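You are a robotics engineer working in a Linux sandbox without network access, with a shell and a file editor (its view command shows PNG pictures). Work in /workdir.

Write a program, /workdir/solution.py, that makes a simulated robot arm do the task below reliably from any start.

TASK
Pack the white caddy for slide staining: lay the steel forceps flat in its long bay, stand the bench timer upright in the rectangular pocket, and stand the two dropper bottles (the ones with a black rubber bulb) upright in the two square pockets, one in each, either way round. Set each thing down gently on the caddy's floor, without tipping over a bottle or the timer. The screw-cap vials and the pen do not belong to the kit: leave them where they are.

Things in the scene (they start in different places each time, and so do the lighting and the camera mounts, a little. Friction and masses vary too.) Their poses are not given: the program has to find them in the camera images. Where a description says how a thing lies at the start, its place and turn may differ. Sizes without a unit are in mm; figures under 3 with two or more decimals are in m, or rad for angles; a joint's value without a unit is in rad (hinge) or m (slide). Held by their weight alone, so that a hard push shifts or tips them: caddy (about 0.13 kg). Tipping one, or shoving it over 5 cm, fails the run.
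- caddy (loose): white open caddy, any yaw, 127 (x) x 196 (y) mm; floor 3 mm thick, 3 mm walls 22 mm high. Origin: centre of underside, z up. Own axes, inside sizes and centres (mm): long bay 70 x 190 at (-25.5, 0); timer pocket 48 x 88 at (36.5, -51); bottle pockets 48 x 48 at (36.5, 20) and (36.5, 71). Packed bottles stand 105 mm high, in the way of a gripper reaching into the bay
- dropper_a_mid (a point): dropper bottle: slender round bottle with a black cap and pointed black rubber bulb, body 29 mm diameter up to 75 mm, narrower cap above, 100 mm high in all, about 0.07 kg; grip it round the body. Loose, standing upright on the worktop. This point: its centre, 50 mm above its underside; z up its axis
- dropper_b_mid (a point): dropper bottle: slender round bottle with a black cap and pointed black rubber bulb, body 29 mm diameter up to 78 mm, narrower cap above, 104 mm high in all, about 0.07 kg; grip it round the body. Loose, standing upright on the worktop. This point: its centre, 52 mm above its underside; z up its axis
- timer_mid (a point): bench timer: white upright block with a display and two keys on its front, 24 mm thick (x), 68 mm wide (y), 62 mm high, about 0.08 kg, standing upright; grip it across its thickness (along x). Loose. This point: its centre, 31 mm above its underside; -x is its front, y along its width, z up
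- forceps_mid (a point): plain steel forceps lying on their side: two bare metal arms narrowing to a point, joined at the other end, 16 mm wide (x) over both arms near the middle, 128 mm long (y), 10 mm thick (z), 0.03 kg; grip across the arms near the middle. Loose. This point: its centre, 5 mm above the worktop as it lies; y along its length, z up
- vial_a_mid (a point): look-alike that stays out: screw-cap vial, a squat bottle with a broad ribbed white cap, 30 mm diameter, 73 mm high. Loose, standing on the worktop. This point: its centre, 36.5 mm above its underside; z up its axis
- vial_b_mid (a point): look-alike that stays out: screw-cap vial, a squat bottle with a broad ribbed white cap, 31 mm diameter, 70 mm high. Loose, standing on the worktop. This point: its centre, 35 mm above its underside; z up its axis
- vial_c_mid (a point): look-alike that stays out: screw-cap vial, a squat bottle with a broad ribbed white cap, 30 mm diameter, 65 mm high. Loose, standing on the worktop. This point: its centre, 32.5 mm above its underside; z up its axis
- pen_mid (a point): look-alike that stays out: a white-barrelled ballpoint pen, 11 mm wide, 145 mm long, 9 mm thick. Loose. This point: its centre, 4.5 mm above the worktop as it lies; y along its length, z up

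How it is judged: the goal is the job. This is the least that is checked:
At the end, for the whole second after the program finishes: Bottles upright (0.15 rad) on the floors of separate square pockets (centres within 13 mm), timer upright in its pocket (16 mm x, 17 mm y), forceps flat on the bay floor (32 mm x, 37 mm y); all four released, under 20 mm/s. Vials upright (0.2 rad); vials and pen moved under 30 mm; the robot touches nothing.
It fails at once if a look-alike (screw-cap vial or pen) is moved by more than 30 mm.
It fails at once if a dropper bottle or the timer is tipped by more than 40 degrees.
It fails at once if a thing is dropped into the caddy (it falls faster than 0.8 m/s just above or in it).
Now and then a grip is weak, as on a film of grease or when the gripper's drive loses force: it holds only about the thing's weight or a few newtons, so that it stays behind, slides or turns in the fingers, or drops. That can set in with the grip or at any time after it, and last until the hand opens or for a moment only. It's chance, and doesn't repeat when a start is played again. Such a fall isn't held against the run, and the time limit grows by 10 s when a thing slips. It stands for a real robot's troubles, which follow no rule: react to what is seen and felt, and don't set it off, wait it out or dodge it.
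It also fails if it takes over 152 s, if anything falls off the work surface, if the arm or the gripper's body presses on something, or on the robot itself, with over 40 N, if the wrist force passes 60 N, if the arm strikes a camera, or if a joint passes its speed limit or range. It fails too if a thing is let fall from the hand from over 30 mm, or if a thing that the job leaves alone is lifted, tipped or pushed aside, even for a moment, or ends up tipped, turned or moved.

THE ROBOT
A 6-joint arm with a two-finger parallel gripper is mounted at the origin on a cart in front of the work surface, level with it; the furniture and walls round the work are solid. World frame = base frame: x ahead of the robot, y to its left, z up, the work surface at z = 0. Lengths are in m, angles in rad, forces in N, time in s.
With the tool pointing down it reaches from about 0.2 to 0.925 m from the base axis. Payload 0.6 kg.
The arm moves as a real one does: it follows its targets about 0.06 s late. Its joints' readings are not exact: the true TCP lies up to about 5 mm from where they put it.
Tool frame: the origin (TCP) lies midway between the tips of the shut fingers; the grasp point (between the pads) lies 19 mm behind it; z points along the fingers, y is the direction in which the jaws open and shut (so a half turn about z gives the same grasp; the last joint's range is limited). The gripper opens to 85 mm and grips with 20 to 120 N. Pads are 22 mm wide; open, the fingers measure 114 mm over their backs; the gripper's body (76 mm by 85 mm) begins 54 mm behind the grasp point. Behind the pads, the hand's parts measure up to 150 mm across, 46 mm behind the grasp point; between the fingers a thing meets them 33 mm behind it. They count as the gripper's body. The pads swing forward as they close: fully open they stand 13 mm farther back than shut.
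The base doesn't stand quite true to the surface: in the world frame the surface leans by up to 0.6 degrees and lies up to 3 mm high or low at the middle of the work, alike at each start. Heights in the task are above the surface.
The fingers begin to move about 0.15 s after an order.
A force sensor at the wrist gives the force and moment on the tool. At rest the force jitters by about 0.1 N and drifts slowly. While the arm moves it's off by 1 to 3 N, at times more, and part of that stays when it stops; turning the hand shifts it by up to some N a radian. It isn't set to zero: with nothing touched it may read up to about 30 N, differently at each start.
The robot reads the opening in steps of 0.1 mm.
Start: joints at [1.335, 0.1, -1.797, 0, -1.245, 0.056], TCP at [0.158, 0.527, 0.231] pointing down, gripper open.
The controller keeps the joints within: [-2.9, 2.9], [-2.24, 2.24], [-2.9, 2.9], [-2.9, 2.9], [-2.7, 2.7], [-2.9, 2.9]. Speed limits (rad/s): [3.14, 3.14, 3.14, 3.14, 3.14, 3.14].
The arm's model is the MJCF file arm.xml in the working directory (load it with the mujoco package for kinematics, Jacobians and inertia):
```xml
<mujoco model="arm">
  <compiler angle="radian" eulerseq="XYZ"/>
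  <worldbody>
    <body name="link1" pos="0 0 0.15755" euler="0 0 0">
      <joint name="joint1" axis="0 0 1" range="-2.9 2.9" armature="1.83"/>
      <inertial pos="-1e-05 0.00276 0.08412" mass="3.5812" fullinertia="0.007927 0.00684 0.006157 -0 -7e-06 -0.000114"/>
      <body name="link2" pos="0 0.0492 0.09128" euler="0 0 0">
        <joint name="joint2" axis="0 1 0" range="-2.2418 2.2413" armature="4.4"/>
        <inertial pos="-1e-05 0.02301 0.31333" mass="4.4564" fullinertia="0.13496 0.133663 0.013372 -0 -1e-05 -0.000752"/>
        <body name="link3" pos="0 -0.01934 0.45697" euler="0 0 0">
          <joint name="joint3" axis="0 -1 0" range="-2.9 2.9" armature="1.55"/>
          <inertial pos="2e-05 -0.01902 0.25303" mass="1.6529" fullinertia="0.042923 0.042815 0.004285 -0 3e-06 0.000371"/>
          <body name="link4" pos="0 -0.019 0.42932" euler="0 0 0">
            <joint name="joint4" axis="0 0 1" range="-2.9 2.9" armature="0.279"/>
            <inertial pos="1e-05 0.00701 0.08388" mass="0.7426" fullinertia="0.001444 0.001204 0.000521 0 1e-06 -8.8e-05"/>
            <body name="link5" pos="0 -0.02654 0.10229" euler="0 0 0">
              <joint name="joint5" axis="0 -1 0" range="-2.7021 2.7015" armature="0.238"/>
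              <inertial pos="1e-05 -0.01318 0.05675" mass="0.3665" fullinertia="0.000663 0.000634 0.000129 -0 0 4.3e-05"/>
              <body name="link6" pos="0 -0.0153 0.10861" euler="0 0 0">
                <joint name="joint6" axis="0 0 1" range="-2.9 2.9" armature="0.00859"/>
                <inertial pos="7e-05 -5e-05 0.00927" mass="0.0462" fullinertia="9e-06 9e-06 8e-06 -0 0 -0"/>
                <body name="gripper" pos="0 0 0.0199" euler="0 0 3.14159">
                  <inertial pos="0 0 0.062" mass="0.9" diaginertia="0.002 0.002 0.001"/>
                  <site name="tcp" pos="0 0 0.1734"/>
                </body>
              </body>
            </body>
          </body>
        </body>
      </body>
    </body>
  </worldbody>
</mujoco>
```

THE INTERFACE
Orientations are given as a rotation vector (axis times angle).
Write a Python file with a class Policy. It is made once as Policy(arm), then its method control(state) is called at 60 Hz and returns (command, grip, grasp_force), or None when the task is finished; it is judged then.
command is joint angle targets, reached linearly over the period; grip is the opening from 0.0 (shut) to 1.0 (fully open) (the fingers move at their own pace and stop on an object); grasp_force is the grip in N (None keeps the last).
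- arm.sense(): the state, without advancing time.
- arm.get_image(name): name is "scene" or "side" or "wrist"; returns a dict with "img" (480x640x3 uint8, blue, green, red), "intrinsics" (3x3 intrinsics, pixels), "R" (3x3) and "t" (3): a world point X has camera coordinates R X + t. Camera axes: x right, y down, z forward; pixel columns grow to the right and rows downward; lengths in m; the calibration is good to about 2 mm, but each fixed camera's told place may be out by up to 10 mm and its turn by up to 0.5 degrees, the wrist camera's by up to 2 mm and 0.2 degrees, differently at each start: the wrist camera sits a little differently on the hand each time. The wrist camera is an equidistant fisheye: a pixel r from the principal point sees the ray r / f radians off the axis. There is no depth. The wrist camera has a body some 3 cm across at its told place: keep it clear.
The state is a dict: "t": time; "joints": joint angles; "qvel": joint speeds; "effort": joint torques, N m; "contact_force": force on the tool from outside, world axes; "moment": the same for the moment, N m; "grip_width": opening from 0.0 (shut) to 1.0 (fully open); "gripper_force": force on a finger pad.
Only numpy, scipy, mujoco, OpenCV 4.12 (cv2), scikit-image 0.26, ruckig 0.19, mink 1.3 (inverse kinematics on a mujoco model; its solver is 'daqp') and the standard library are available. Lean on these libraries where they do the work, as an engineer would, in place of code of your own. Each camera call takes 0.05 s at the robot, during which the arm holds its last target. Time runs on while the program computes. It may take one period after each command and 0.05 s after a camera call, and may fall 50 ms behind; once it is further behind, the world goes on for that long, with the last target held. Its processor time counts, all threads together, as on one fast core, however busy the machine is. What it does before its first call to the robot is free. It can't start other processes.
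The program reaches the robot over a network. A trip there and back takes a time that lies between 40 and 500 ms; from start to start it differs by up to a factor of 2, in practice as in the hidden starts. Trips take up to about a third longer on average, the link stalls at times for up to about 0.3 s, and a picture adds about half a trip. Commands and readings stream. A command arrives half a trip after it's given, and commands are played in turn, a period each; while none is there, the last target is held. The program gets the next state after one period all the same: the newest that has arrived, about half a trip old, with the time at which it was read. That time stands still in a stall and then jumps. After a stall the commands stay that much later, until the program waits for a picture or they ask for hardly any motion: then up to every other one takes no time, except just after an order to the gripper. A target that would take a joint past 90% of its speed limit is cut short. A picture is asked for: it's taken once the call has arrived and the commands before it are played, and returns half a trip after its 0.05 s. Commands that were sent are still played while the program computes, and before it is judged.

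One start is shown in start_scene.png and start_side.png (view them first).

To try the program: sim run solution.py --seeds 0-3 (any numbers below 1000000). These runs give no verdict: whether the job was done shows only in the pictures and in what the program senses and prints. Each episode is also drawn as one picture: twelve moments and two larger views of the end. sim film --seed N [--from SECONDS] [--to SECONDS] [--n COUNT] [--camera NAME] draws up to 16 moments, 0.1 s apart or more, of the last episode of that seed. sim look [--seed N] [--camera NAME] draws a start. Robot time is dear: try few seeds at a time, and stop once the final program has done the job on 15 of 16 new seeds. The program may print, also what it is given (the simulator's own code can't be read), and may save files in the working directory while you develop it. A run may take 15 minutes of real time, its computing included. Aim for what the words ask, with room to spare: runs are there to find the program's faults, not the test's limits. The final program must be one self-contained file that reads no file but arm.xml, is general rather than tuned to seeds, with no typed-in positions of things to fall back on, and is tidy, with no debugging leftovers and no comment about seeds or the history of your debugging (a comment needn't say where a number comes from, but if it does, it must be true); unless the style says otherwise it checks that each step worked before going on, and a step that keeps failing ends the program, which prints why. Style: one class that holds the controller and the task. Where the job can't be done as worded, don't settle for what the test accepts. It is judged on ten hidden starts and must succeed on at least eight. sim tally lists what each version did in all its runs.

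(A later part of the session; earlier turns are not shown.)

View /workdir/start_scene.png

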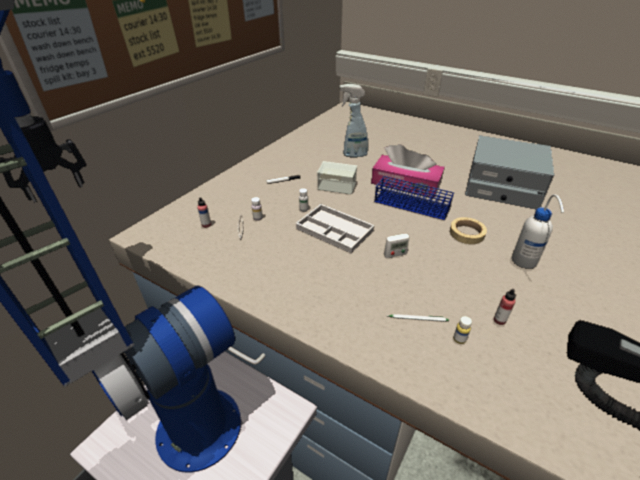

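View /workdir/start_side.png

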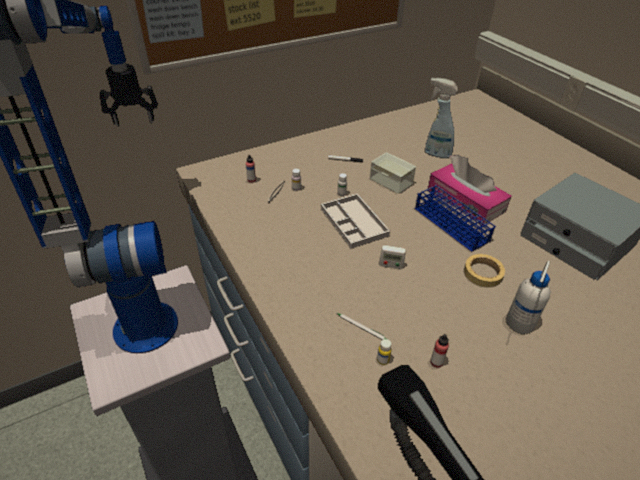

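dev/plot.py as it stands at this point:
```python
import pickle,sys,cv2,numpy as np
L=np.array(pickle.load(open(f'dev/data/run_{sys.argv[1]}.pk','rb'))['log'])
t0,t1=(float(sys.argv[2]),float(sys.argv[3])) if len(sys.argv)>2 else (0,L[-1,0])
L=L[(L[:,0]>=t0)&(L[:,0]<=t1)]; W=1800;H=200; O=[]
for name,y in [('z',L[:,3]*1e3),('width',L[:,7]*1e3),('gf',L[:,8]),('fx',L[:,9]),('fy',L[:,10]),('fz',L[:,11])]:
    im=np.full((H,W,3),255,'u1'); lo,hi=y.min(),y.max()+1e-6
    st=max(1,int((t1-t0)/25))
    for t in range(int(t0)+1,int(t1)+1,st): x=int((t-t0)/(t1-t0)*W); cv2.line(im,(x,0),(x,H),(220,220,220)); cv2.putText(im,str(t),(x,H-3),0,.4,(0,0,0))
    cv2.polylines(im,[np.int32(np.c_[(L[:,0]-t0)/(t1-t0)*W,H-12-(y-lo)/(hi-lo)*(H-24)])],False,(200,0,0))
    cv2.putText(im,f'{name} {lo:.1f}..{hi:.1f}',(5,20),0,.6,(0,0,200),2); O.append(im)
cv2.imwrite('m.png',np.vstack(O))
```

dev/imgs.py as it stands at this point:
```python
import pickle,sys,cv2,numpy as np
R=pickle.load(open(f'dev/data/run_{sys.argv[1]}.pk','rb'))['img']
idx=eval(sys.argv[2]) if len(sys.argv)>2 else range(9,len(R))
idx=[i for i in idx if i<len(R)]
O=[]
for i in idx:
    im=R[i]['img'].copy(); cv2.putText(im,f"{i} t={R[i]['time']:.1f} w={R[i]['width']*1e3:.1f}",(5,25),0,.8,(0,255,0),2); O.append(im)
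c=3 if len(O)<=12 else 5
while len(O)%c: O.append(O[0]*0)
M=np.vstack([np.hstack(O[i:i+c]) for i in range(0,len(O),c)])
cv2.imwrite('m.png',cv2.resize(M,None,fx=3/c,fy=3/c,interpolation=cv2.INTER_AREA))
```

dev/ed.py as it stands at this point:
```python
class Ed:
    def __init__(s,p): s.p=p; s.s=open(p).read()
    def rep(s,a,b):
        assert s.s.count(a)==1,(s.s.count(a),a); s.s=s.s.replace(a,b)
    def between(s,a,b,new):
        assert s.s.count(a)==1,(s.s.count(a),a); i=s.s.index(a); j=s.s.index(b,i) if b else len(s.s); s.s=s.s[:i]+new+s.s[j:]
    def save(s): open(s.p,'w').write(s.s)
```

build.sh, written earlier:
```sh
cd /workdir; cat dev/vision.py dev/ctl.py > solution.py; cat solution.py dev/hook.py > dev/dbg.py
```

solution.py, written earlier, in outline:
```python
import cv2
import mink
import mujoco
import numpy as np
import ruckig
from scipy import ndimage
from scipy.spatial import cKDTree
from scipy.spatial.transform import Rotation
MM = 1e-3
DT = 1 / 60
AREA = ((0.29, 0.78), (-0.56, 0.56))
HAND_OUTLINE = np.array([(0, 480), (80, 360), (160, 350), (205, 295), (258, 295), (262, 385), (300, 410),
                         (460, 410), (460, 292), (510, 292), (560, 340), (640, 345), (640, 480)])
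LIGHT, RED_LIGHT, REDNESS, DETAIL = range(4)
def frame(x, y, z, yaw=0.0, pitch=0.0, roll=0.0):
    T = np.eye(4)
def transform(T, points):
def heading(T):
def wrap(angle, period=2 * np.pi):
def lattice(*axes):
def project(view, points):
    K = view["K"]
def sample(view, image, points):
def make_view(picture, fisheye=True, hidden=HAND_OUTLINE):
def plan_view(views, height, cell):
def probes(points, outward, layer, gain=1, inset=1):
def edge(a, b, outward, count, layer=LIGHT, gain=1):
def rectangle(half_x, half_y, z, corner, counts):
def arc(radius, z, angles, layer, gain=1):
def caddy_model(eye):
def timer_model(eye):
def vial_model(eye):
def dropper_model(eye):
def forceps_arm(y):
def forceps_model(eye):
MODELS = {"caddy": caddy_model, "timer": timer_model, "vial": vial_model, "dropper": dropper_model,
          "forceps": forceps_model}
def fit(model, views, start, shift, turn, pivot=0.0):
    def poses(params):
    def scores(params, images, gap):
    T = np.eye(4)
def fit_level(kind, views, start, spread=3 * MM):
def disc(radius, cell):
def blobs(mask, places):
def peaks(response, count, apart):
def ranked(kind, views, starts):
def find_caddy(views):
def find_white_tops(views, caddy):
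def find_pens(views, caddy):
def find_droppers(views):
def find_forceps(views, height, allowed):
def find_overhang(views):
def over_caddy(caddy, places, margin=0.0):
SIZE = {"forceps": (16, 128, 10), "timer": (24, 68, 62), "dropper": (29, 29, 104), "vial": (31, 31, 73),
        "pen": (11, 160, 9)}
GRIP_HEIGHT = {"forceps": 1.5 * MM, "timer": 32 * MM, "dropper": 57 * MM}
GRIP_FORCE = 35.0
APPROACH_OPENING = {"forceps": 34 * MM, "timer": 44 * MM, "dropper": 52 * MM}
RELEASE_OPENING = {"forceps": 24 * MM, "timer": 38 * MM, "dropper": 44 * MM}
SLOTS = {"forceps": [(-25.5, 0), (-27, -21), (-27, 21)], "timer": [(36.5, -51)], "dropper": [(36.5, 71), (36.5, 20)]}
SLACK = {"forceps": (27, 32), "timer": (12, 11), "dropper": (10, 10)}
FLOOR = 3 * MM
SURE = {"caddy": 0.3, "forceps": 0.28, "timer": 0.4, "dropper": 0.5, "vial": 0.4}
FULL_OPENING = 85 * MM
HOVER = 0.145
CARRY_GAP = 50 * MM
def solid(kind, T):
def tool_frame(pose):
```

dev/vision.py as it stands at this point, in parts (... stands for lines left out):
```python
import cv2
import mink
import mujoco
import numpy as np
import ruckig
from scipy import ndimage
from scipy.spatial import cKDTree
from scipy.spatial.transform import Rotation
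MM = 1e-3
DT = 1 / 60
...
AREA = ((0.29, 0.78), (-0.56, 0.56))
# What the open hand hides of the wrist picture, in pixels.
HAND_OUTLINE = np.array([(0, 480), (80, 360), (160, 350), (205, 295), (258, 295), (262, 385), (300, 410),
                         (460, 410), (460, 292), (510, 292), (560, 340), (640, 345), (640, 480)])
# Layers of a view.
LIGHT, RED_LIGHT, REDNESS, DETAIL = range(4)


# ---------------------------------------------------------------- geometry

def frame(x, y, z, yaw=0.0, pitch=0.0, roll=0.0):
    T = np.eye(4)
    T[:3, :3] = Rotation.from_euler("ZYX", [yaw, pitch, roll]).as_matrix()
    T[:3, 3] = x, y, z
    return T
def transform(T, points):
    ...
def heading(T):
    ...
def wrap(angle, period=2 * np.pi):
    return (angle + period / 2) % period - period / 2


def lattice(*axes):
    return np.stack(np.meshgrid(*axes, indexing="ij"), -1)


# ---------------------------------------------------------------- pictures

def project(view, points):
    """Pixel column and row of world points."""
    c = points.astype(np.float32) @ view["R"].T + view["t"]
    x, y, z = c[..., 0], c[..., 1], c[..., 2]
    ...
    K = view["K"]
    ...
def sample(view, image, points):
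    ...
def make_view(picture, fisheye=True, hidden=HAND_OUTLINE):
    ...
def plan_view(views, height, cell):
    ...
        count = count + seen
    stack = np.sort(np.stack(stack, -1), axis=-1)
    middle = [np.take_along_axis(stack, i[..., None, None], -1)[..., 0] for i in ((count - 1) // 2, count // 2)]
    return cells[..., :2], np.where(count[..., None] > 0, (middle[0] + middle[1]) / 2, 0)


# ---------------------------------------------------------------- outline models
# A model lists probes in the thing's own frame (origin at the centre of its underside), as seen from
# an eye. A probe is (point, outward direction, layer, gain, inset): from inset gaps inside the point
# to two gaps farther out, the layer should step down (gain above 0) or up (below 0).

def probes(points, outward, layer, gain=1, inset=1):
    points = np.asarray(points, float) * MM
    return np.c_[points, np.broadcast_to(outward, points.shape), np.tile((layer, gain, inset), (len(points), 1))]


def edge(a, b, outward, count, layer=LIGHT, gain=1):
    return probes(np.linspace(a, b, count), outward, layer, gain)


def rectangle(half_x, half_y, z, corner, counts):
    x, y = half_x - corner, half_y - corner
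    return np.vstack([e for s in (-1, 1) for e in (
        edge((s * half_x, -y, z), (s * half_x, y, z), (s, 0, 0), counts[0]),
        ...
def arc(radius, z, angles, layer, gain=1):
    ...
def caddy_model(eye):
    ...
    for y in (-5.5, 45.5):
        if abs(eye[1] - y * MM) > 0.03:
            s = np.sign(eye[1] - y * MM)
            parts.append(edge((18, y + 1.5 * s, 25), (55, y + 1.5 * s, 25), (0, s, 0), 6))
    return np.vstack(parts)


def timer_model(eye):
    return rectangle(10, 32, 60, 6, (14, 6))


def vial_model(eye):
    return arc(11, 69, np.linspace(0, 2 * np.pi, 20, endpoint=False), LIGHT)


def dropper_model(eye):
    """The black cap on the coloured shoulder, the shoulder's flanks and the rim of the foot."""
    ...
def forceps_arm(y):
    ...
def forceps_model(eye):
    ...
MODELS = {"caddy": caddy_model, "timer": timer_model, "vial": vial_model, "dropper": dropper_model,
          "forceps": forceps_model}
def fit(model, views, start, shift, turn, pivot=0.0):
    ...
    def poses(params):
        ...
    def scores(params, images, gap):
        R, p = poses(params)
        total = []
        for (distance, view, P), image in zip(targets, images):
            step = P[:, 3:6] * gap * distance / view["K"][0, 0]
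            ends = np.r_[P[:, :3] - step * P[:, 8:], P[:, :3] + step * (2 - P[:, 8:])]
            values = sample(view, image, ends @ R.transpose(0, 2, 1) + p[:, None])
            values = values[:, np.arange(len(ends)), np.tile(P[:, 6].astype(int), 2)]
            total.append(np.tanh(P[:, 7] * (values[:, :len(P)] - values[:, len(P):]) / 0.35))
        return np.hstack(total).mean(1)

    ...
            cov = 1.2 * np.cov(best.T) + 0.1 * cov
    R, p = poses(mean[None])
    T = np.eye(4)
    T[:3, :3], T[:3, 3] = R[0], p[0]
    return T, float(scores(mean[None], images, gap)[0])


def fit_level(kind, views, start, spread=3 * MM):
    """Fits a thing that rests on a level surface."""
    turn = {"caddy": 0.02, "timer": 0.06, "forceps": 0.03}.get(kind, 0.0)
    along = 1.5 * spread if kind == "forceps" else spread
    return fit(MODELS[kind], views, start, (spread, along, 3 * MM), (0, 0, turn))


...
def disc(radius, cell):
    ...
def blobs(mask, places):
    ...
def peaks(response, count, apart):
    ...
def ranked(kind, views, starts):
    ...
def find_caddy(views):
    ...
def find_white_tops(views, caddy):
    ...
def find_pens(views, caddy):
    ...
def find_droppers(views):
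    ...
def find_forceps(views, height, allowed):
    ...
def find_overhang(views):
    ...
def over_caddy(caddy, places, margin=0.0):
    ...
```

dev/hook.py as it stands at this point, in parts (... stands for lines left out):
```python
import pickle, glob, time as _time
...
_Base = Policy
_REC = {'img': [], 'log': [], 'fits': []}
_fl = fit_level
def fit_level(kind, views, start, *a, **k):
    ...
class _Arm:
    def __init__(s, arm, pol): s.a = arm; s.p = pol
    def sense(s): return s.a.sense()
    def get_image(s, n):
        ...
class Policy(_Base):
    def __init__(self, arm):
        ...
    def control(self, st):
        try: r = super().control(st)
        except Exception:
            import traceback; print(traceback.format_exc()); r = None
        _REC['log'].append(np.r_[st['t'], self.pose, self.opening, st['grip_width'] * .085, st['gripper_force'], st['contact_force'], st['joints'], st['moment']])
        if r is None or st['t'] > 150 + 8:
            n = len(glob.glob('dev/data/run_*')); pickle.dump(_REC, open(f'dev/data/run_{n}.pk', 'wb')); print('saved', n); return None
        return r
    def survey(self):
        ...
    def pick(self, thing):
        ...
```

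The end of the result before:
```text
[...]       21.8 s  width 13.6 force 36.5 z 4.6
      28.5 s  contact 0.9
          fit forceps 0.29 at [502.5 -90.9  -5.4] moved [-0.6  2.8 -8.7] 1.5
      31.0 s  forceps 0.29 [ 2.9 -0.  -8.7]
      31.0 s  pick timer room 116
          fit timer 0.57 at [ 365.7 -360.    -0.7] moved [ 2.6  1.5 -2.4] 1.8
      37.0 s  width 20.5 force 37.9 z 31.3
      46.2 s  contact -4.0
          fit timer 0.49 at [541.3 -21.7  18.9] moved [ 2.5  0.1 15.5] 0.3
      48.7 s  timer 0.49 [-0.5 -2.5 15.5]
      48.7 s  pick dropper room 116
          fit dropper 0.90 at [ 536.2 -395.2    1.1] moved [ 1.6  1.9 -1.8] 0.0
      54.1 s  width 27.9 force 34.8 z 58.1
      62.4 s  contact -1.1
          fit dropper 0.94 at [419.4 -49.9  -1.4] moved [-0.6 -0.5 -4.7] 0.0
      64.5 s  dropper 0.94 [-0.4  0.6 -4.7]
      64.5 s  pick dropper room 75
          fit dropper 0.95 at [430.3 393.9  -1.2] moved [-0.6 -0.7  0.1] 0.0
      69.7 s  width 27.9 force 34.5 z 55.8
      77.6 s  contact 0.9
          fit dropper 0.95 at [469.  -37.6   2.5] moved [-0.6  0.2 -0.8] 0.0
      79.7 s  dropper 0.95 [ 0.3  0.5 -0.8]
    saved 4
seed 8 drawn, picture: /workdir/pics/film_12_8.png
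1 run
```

```bash
cd /workdir; python dev/plot.py 3 52 66; cp m.png m2.png; python dev/imgs.py 3 "[13,15,16,17,18,19,21,22,25,26,27,29]"
```

View /workdir/m.png

View /workdir/m2.png

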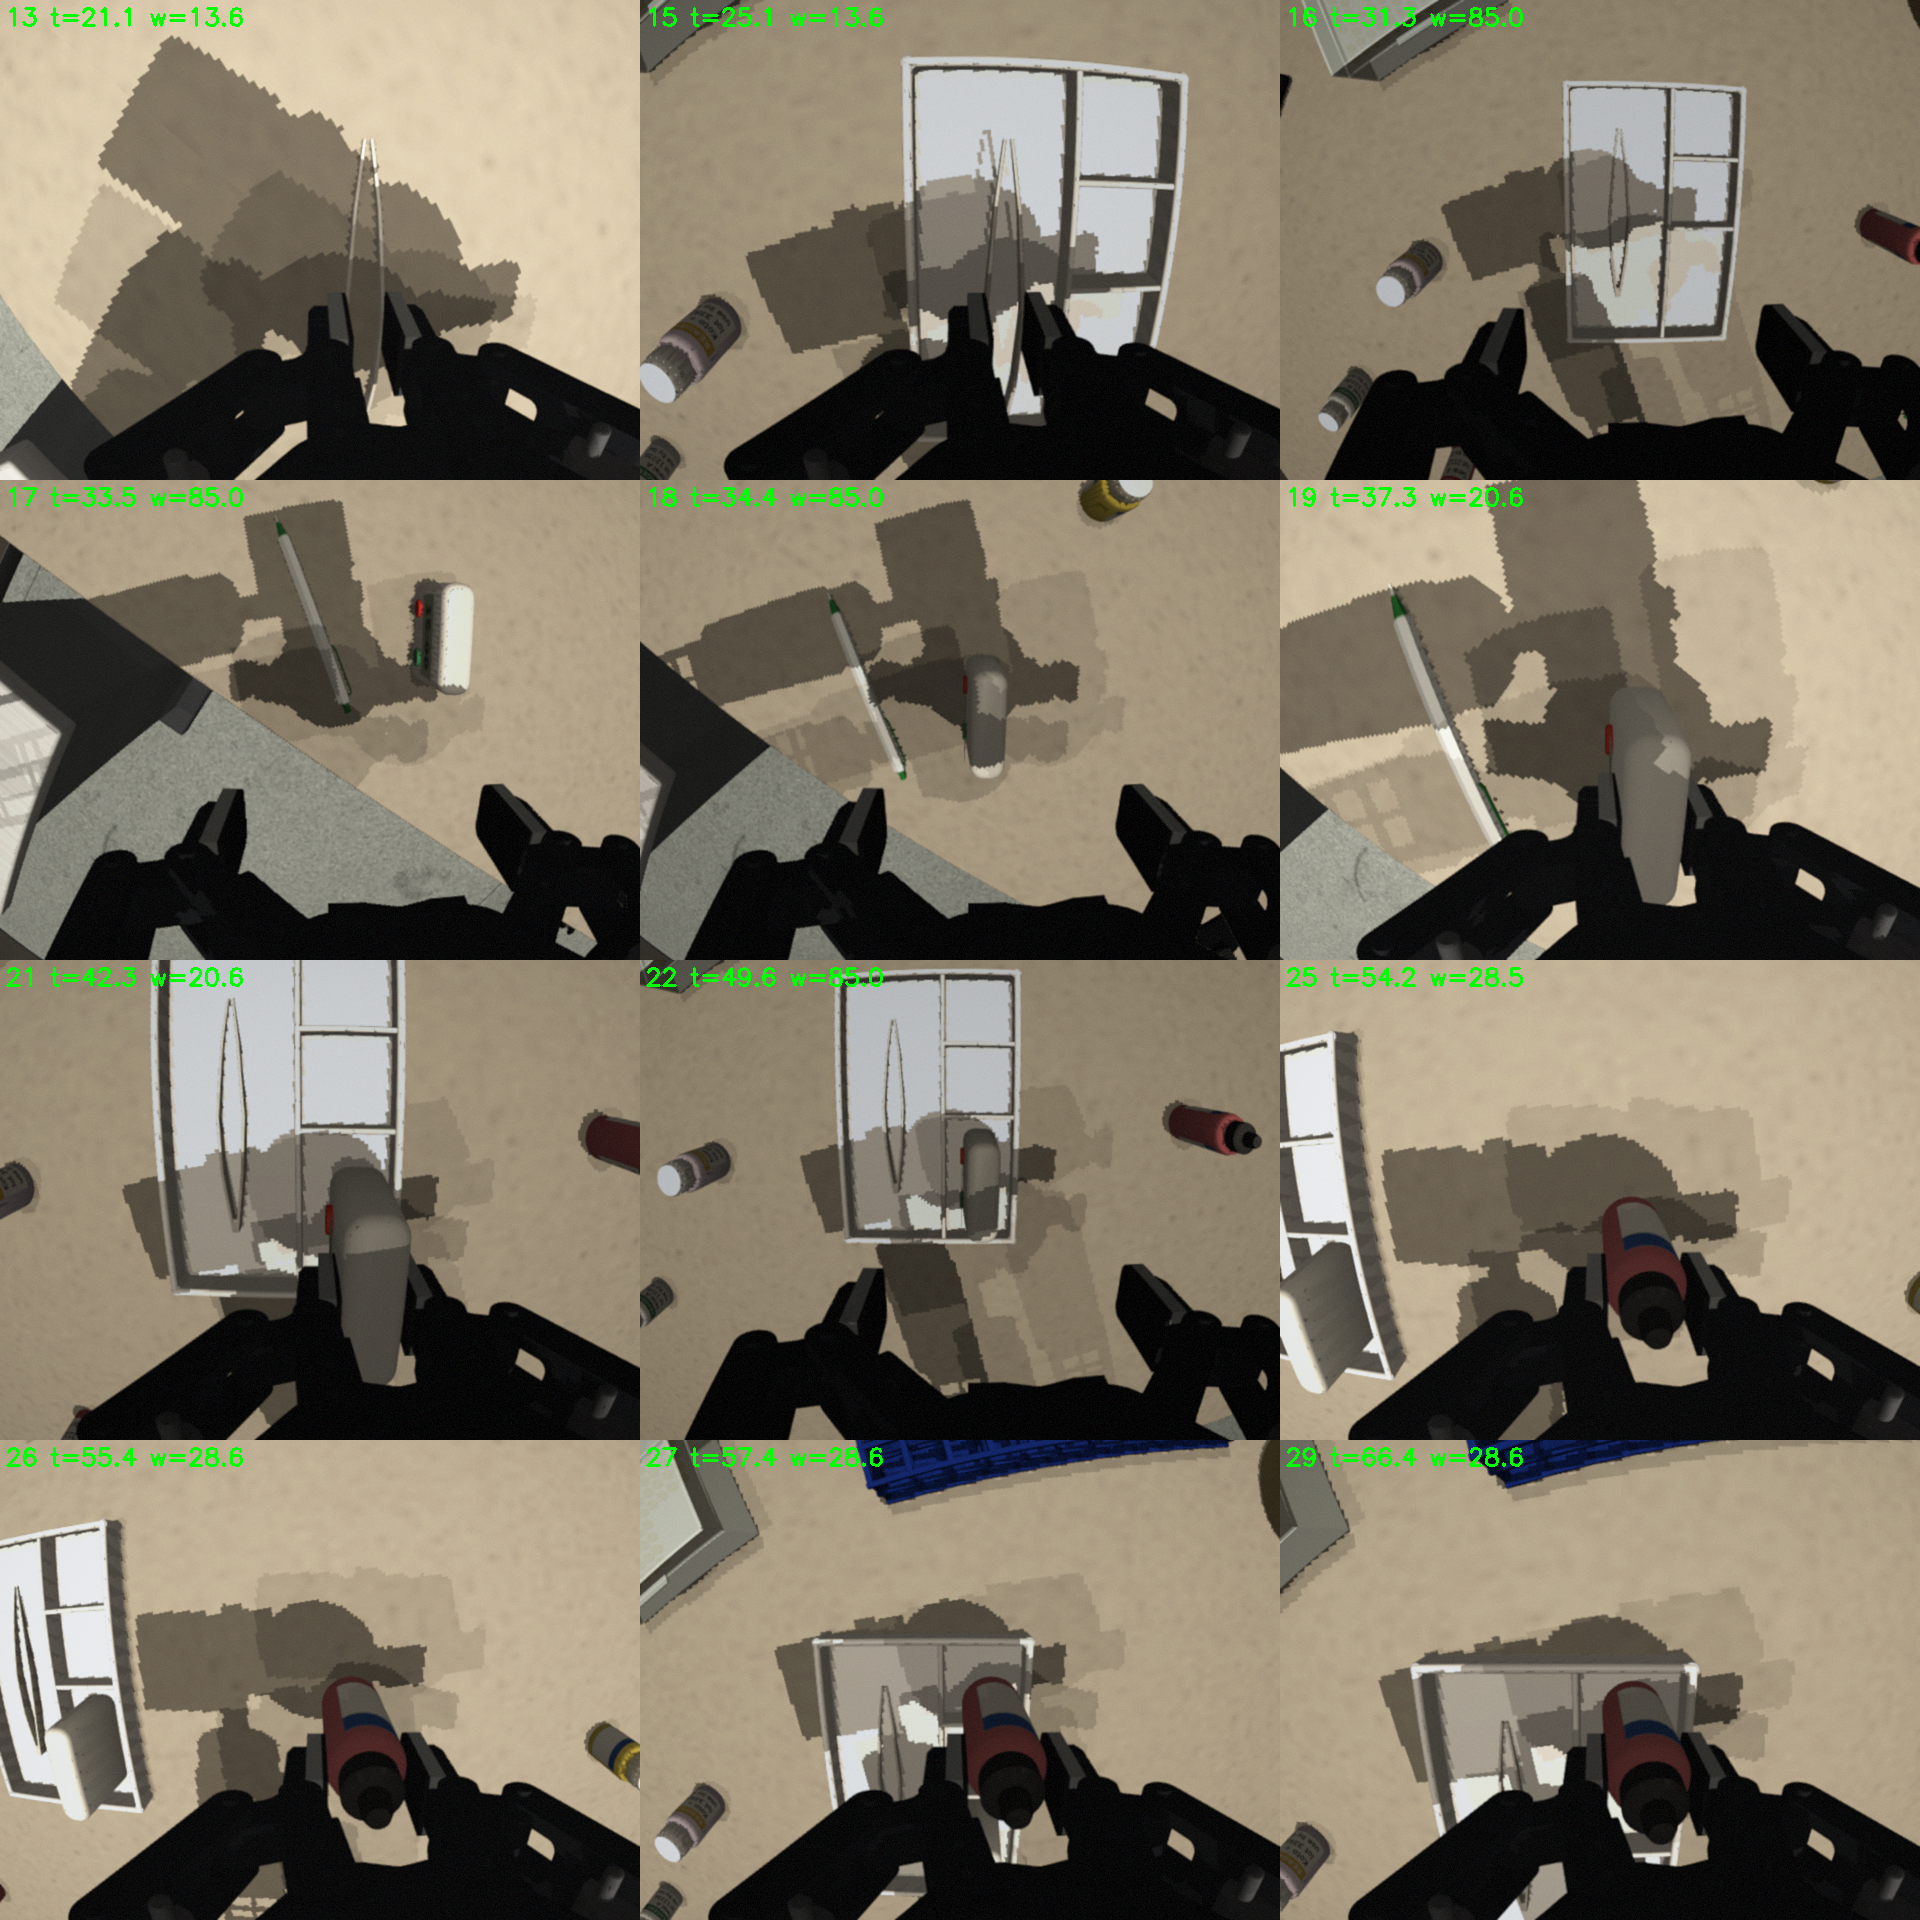

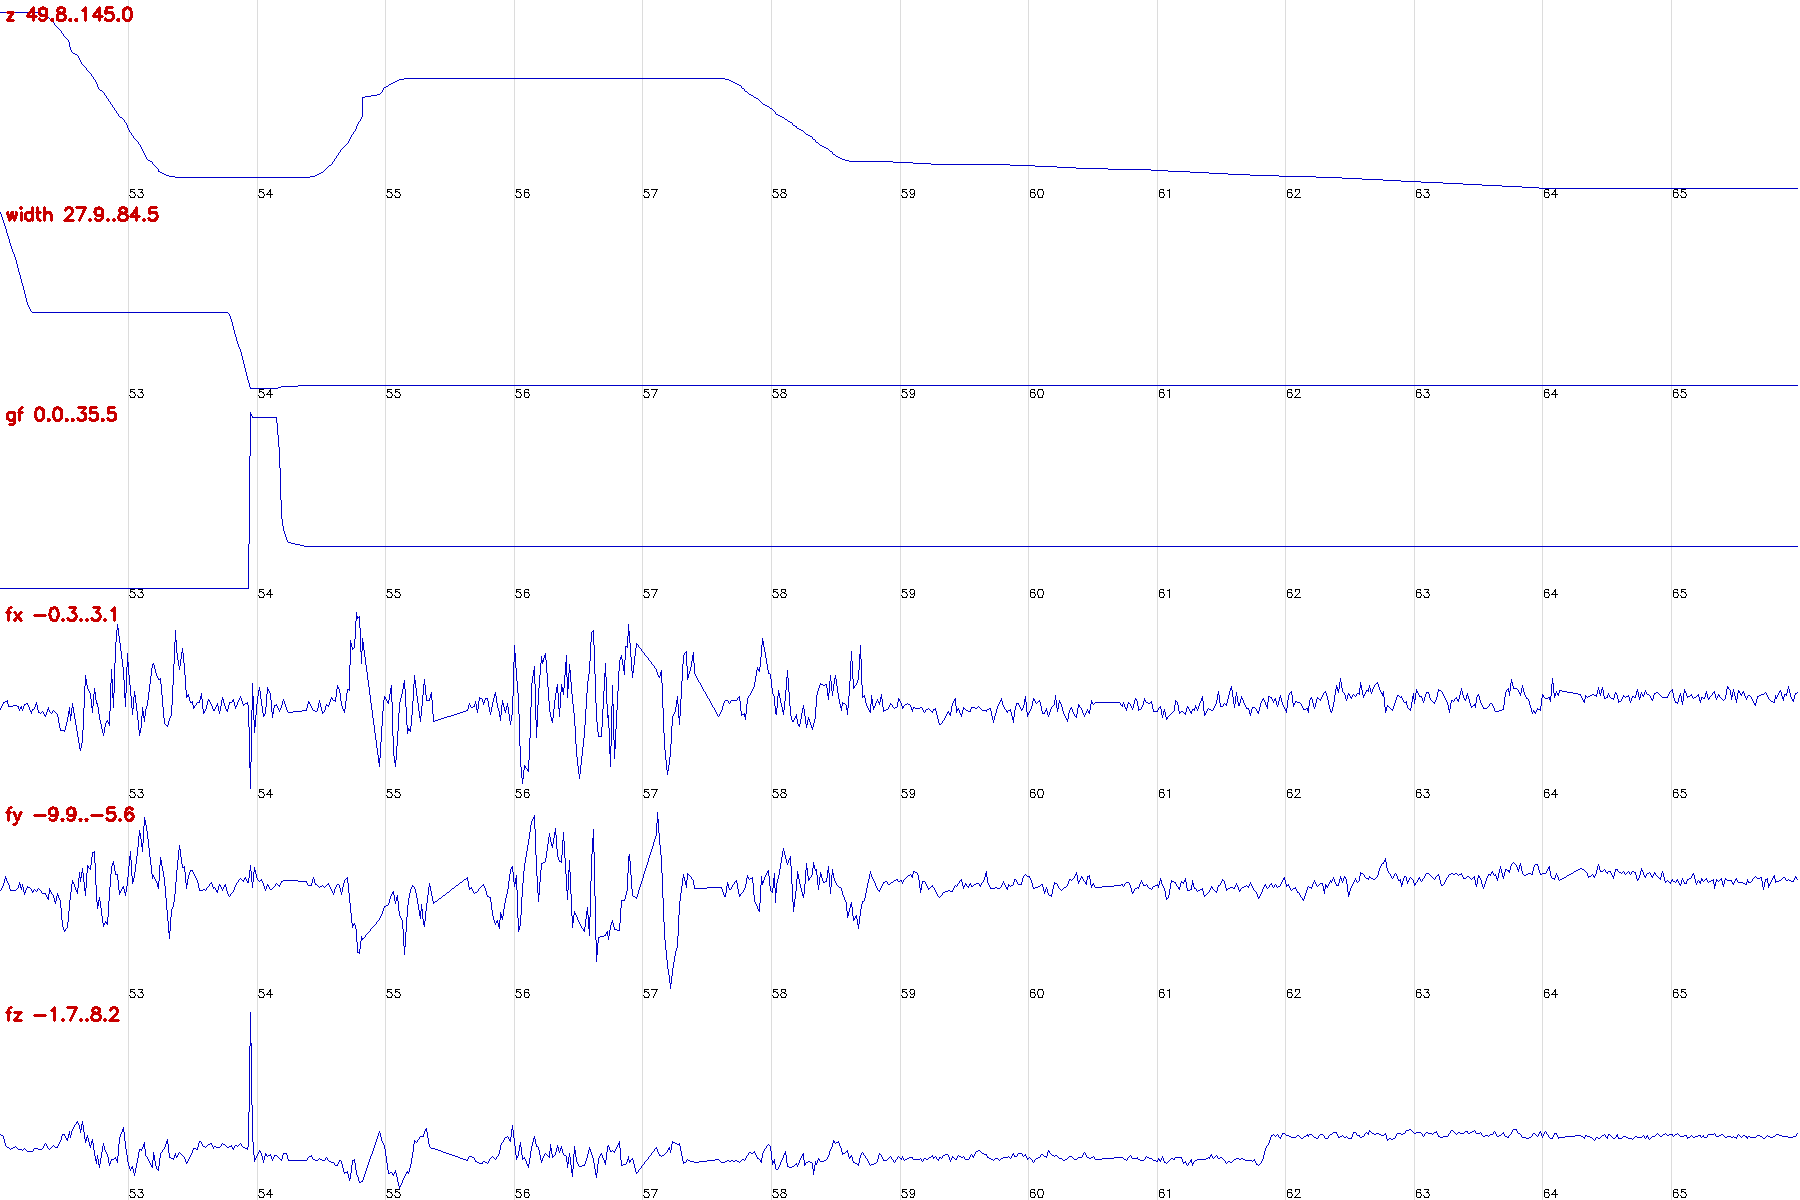

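```bash
cd /workdir/dev; python - <<'E'
from ed import Ed
e=Ed('vision.py')
e.between('# A model lists','def edge(','''# A model lists probes in the thing's own frame (origin at the centre of its underside), as seen from
# an eye. A probe is (point, outward direction, layer, gain, inset, either): from inset gaps inside the
# point to two gaps farther out, the layer should step down (gain above 0), up (below 0) or either way.

def probes(points, outward, layer, gain=1, inset=1, either=False):
    points = np.asarray(points, float) * MM
    traits = np.tile((layer, gain, inset, either), (len(points), 1))
    return np.c_[points, np.broadcast_to(outward, points.shape), traits]


''')
e.between('def timer_model','def vial_model','''def box_outline(eye, half, radius):
    """The outline of a box with rounded edges that stands on z = 0; sizes in mm."""
    core, centre = np.array(half) - radius, np.array([0, 0, half[2]])
    parts = []
    for axis in range(3):
        along, a, b = np.roll(np.eye(3), -axis, 0)
        for sa, sb in ((1, 1), (1, -1), (-1, 1), (-1, -1)):
            middle = centre + core * (sa * a + sb * b)
            normal = np.cross(along, eye / MM - middle)
            normal *= np.sign(normal @ (sa * a + sb * b)) / np.linalg.norm(normal)
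            if min(normal @ a * sa, normal @ b * sb) >= 0:
                steps = np.linspace(-1, 1, int(core[axis] / 3) + 4)[:, None]
                parts.append(probes(middle + steps * core * along + radius * normal, normal, LIGHT, 2, either=True))
    return np.vstack(parts)


def timer_model(eye):
    """Its outline, and its top face, which is lighter than the sides turned to the eye."""
    top = rectangle(9, 31.5, 59.5, 6, (12, 6))
    return np.vstack([box_outline(eye, (10.7, 34, 31), 6), top[top[:, 3:5] @ eye[:2] > 0.03]])


''')
e.rep("P[:, 8:], P[:, :3] + step * (2 - P[:, 8:])]","P[:, 8:9], P[:, :3] + step * (2 - P[:, 8:9])]")
e.rep("""            total.append(np.tanh(P[:, 7] * (values[:, :len(P)] - values[:, len(P):]) / 0.35))
""","""            match = np.tanh(P[:, 7] * (values[:, :len(P)] - values[:, len(P):]) / 0.35)
            total.append(np.where(P[:, 9] > 0, np.abs(match), match))
""")
e.save()
E
cd ..; sh dev/build.sh; cat > dev/t3.py <<'E'
import sys,pickle; sys.path.insert(0,'/workdir')
from solution import *
np.set_printoptions(precision=1,suppress=True)
def crop(p,v,kind,T,size=(380,380),model=None):
    im=cv2.resize(p['img'],None,fx=2,fy=2,interpolation=cv2.INTER_CUBIC)
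    P=(model or MODELS[kind])(transform(np.linalg.inv(T),v['eye'])); u,w=project(v,transform(T,P[:,:3]))
    for a,b in zip(u,w): cv2.circle(im,(int((a+.5)*2),int((b+.5)*2)),1,(0,255,0),-1)
    return cv2.getRectSubPix(im,size,(float(u.min()+u.max()),float(w.min()+w.max())))
def tile(O,c,f='m.png'):
    O=list(O)
    while len(O)%c: O.append(O[0]*0)
    cv2.imwrite(f,np.vstack([np.hstack(O[i:i+c]) for i in range(0,len(O),c)]))
if __name__=='__main__':
  O=[]
  for n in (1,2,3,4):
    R=pickle.load(open(f'dev/data/run_{n}.pk','rb'))
    for kind,k,nv,start,T,s in R['fits']:
        if kind!='timer': continue
        P=R['img'][k-nv:k]; V=[make_view(p) for p in P]
        T2,s2=fit_level(kind,V,start); print(n,nv,T[:3,3]/MM,round(s,2),T2[:3,3]/MM,round(s2,2),round(np.degrees(heading(T2)-heading(T)),1))
        if nv<3: O+=[crop(p,v,kind,T2) for p,v in zip(P,V)]
        if nv==2:
            inh=np.linalg.inv(tool_frame(R['img'][k]['pose']))@T2
            for j in (0,1,2):
                p=R['img'][k+j]; v=make_view(p,hidden=np.array([(0,480),(0,412),(640,412),(640,480)])); S=tool_frame(p['pose'])@inh
                for dz,a in ((0,0),(.012,0),(0,.15)):
                    T3,s3=fit(timer_model,[v],S@frame(0,0,dz,roll=a),(1*MM,3*MM,8*MM),(.1,0,0),.045); D=np.linalg.inv(S)@T3
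                    print('    hand',D[:3,3]/MM,np.degrees(Rotation.from_matrix(D[:3,:3]).as_rotvec()[0]).round(1),round(s3,2),end='')
                    if j and dz==a==0: O.append(crop(p,v,kind,T3))
                print()
  tile(O,5)
E
python dev/t3.py
```

View /workdir/m.png

```text
1 7 [425.9 505.5  -7.1] 0.74 [426.2 505.3  -7.2] 0.87 1.0
1 2 [425.8 505.1  -9.2] 0.7 [424.9 505.4 -11.5] 0.79 0.6
    hand [-0.2 -1.8 10.4] 0.4 0.71    hand [-0.6 -1.6  8.8] 0.1 0.67    hand [-4.1  1.7 -5.4] -1.5 0.66
    hand [-1.  -1.2  7.8] -0.1 0.68    hand [-0.3 -2.3 11.5] -0.1 0.67    hand [ 0.2 -2.7 14.6] 0.5 0.69
    hand [-1.4 -1.5  7.7] -0.6 0.75    hand [-1.3 -1.2  7.3] -0.3 0.75    hand [-5.   1.7 -4.8] -3.0 0.68
1 1 [597.4 -37.   -5.3] 0.87 [598.2 -36.1  -5.1] 0.96 -0.1
2 7 [489.3 401.5  -3.8] 0.82 [489.5 401.6  -5.7] 0.87 0.1
2 2 [489.2 400.3  -6.1] 0.75 [489.9 399.6  -8. ] 0.74 2.1
    hand [ -3.5   1.8 -11.5] -3.4 0.74    hand [ -3.4   2.2 -10.8] -3.0 0.72    hand [-1.7 -0.3 -2.6] -2.0 0.79
    hand [-2.9  0.8 -5.4] -1.9 0.77    hand [-3.9  2.1 -9.9] -2.3 0.75    hand [-2.9  0.9 -6. ] -1.8 0.78
    hand [ -5.1   2.4 -11. ] -2.7 0.76    hand [-4.6  1.9 -8.7] -2.3 0.73    hand [-2.  -0.2 -2.4] -2.3 0.76
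2 1 [607.6 -50.7  20.1] 0.44 [601.5 -57.5   2.8] 0.81 2.5
3 7 [ 377.8 -352.1    2.4] 0.84 [ 378.2 -352.1    0.4] 0.89 0.1
3 2 [ 378.8 -354.2   -1.3] 0.43 [ 378.6 -352.6   -0.1] 0.72 1.0
    hand [-2.9 -2.1 -4.9] -8.0 0.6    hand [-2.8 -2.1 -4.8] -8.3 0.57    hand [-2.5 -5.7 -3.5] 14.6 0.55
    hand [-3.2 -1.4 -2.9] -5.5 0.59    hand [-2.4 -0.9  0.4] -4.0 0.53    hand [ -2.6 -23.    0.7] -10.1 0.65
    hand [-3.6 -4.1 -4.7] -3.7 0.71    hand [-3.1 -4.4 -2.6] -3.5 0.71    hand [-3.  -4.4 -2.9] -2.3 0.68
3 1 [613.   34.5  -1.1] 0.47 [615.8  39.1  -7.8] 0.82 -1.1
4 7 [ 363.2 -361.5    1.7] 0.8 [ 363.4 -362.     0.2] 0.85 0.4
4 2 [ 365.7 -360.    -0.7] 0.57 [ 366.5 -360.    -0.3] 0.72 1.5
    hand [ -3.3   0.4 -11.1] -3.8 0.6    hand [-2.  -3.6 -4.4] -12.7 0.62    hand [-1.3 -2.1 -2.9] -7.2 0.6
    hand [-2.4 -0.8 -8.7] -4.1 0.68    hand [-2.  -1.4 -7.2] -4.6 0.67    hand [-2.2 -2.  -5. ] -5.3 0.66
    hand [ -2.7  -0.2 -10. ] -5.2 0.75    hand [-1.9 -1.8 -3.2] -7.1 0.74    hand [-1.9 -1.4 -3.8] -4.4 0.77
4 1 [541.3 -21.7  18.9] 0.49 [539.9 -21.3  -0. ] 0.8 -0.2
```

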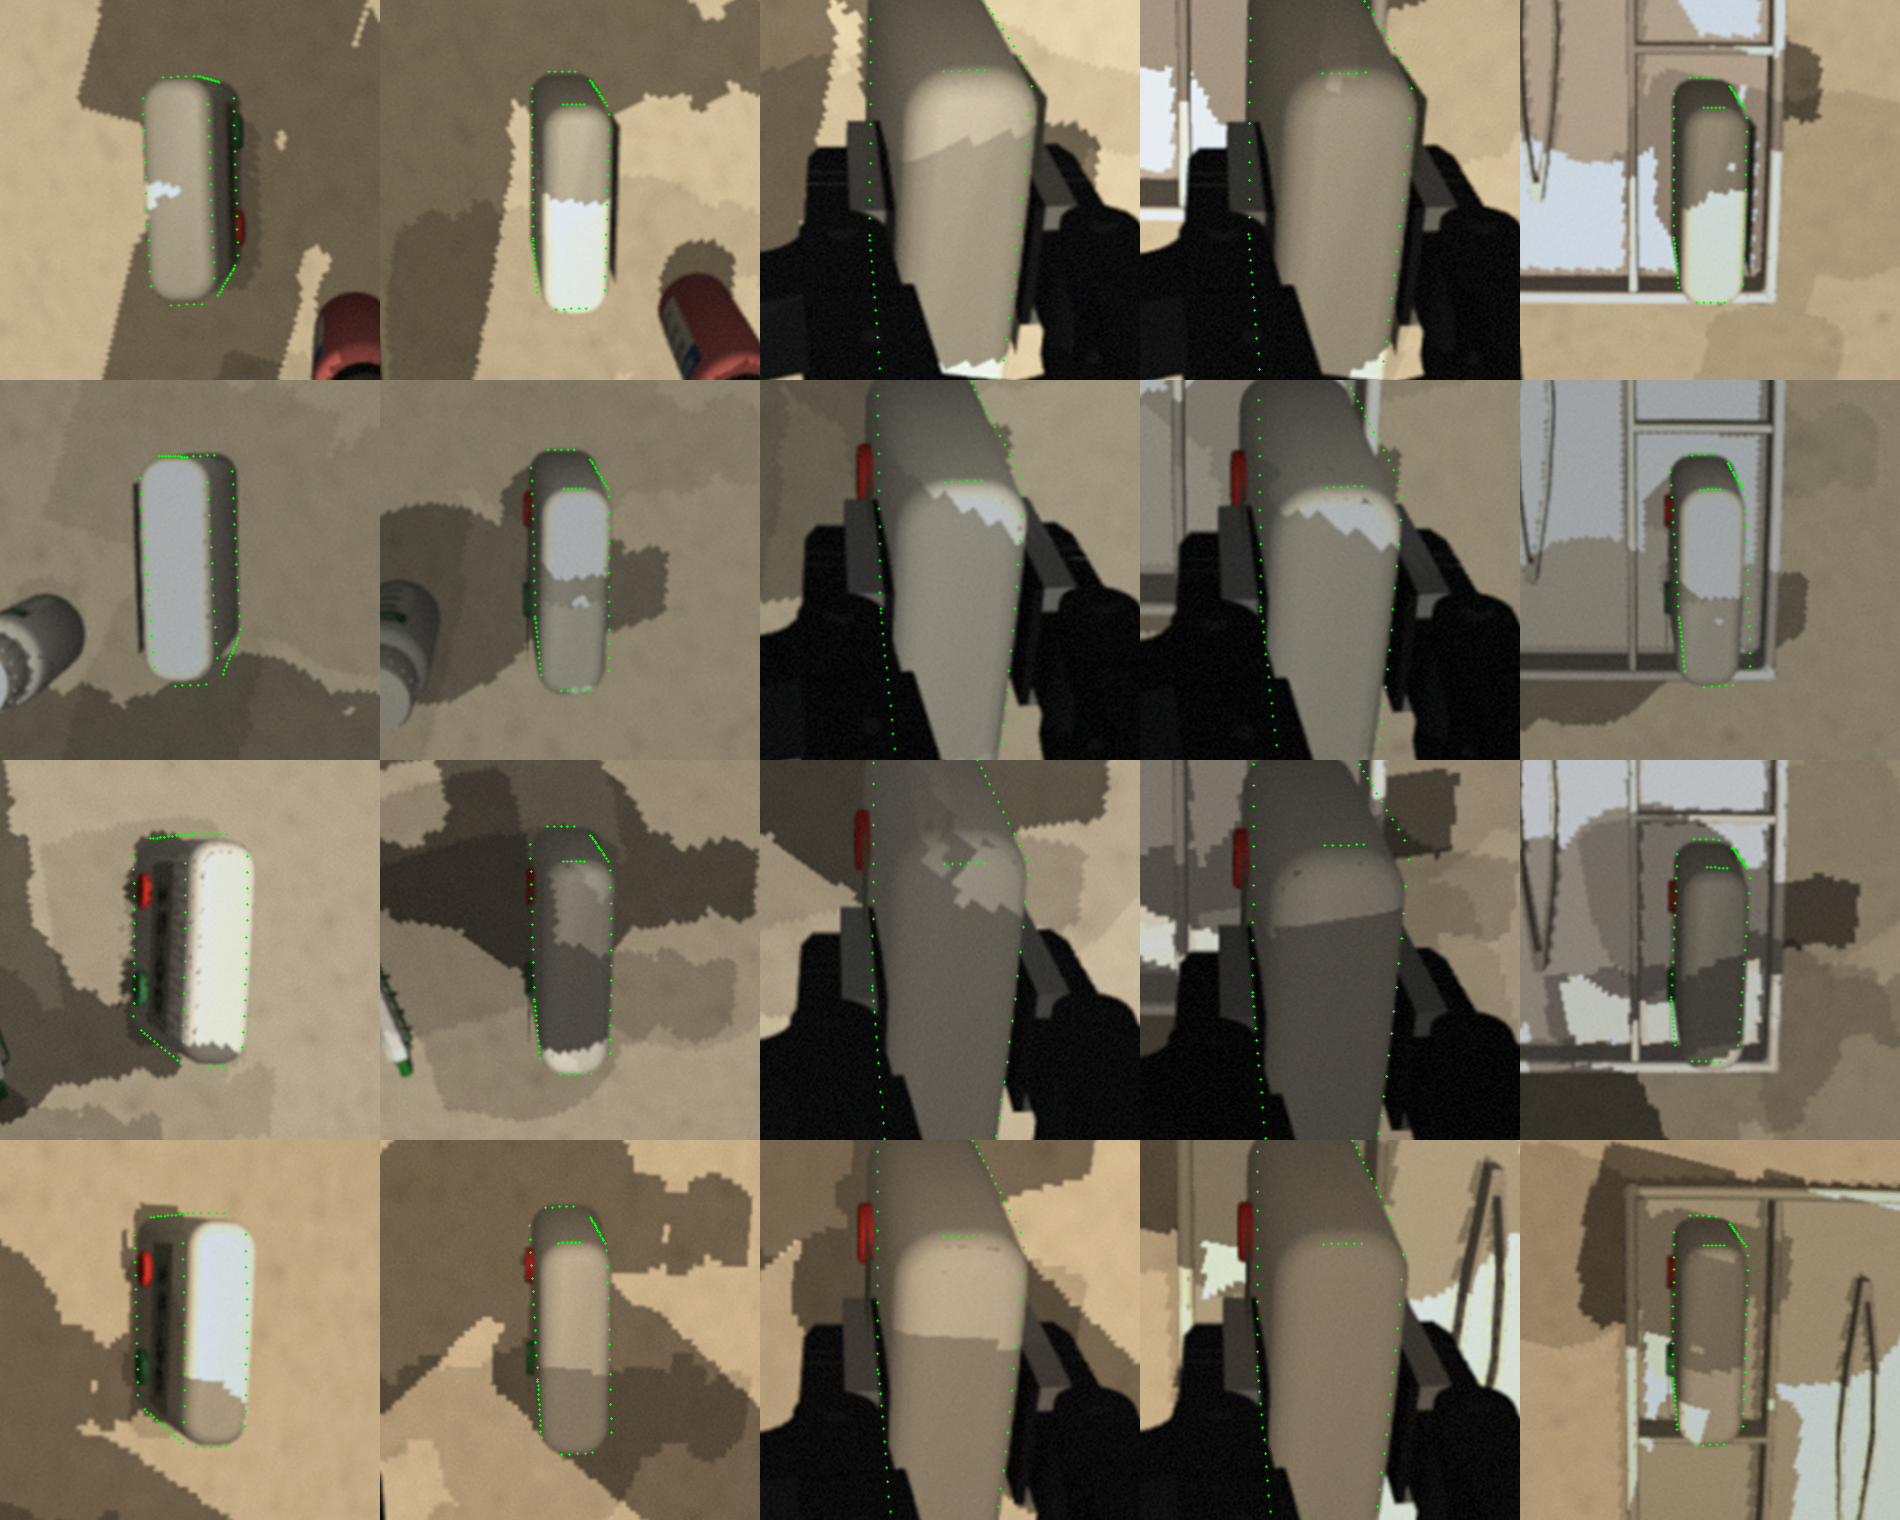

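```bash
cd /workdir/dev; python - <<'E'
from ed import Ed
e=Ed('vision.py')
e.between('def timer_model','def vial_model','''def timer_model(eye):
    """Its light top face and its outline."""
    return np.vstack([rectangle(9.5, 32, 58, 6, (14, 6)), box_outline(eye, (10, 33.5, 30.5), 7)])


''')
e.between('def fit_level','# ------------------------------------','''def fit_level(kind, views, start, rise=3 * MM):
    """Fits a thing that rests on a level surface, whose height is known to about rise."""
    turn = {"caddy": 0.02, "timer": 0.06, "forceps": 0.03}.get(kind, 0.0)
    along = 4.5 * MM if kind == "forceps" else 3 * MM
    return fit(MODELS[kind], views, start, (3 * MM, along, rise), (0, 0, turn))


''')
e.save()
E
cd ..; sh dev/build.sh; cat > dev/t4.py <<'E'
from t3 import *
O=[]
for n,z in ((1,-4.3),(2,-1.2),(3,2.6),(4,3.3)):
    R=pickle.load(open(f'dev/data/run_{n}.pk','rb'))
    cad=[f for f in R['fits'] if f[0]=='caddy'][-1]; C=cad[4]; E=[make_view(p) for p in R['img'][cad[1]-2:cad[1]]]
    for kind,slot in(('timer',(36.5,-51)),('forceps',(-25.5,0)),('dropper',(36.5,20)),('dropper',(36.5,71))):
        print('  empty',kind,round(fit_level(kind,E,C@frame(slot[0]*MM,slot[1]*MM,.003),0)[1],2),end='')
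    print()
    for kind,k,nv,start,T,s in R['fits']:
        if kind!='timer': continue
        P=R['img'][k-nv:k]; V=[make_view(p) for p in P]; start=start.copy()
        if nv>1: start[2,3]=z*MM
        T2,s2=fit_level(kind,V,start,0); print(n,nv,start[:3,3]/MM,T2[:3,3]/MM,round(s2,2),round(np.degrees(heading(T2)),1), 'off', [round(fit_level(kind,V,start@frame(a,b,0),0)[1],2) for a,b in((.03,0),(-.03,0),(0,.06))])
        if nv<3: O+=[crop(p,v,kind,T2) for p,v in zip(P,V)]
        if nv==1: print('   forceps from timer view',fit_level('forceps',V,C@frame(-.0255,0,.003),0)[1])
tile(O,6)
E
python dev/t4.py
```

View /workdir/m.png

```text
  empty timer 0.43  empty forceps 0.02  empty dropper 0.08  empty dropper 0.04
1 7 [429.1 501.   -4.3] [426.4 504.7  -4.3] 0.78 152.3 off [0.2, 0.34, 0.31]
1 2 [425.9 505.5  -4.3] [425.2 505.3  -4.3] 0.7 154.3 off [0.25, 0.27, 0.28]
1 1 [598.6 -35.6   1.9] [599.  -35.5   1.9] 0.89 -78.0 off [0.45, 0.48, 0.44]
   forceps from timer view 0.17233568118945194
  empty timer 0.35  empty forceps 0.02  empty dropper 0.07  empty dropper 0.02
2 7 [491.3 399.2  -1.2] [490.1 400.5  -1.2] 0.77 144.0 off [0.21, 0.1, 0.17]
2 2 [489.3 401.5  -1.2] [490.2 400.1  -1.2] 0.69 146.2 off [0.2, 0.22, 0.2]
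2 1 [599.4 -56.8   4.3] [602.8 -57.5   4.3] 0.53 -48.8 off [0.27, 0.42, 0.49]
   forceps from timer view 0.2376685932129513
  empty timer 0.29  empty forceps 0.03  empty dropper 0.05  empty dropper 0.06
3 7 [ 377.7 -352.5    2.6] [ 378.  -352.4    2.6] 0.83 125.3 off [0.21, 0.16, 0.26]
3 2 [ 377.8 -352.1    2.6] [ 378.8 -352.9    2.6] 0.56 126.0 off [0.19, 0.16, 0.12]
3 1 [614.2  39.    2. ] [613.8  34.7   2. ] 0.5 -102.5 off [0.39, 0.5, 0.43]
   forceps from timer view -0.679628477798417
  empty timer 0.38  empty forceps 0.05  empty dropper 0.09  empty dropper 0.04
4 7 [ 364.  -361.1    3.3] [ 363.5 -361.4    3.3] 0.8 0.8 off [0.17, 0.18, 0.26]
4 2 [ 363.2 -361.5    3.3] [ 366.1 -360.3    3.3] 0.67 3.6 off [0.22, 0.16, 0.2]
4 1 [538.8 -21.7   3.3] [542.1 -25.    3.3] 0.52 97.9 off [0.44, 0.49, 0.44]
   forceps from timer view 0.22880772320908224
```

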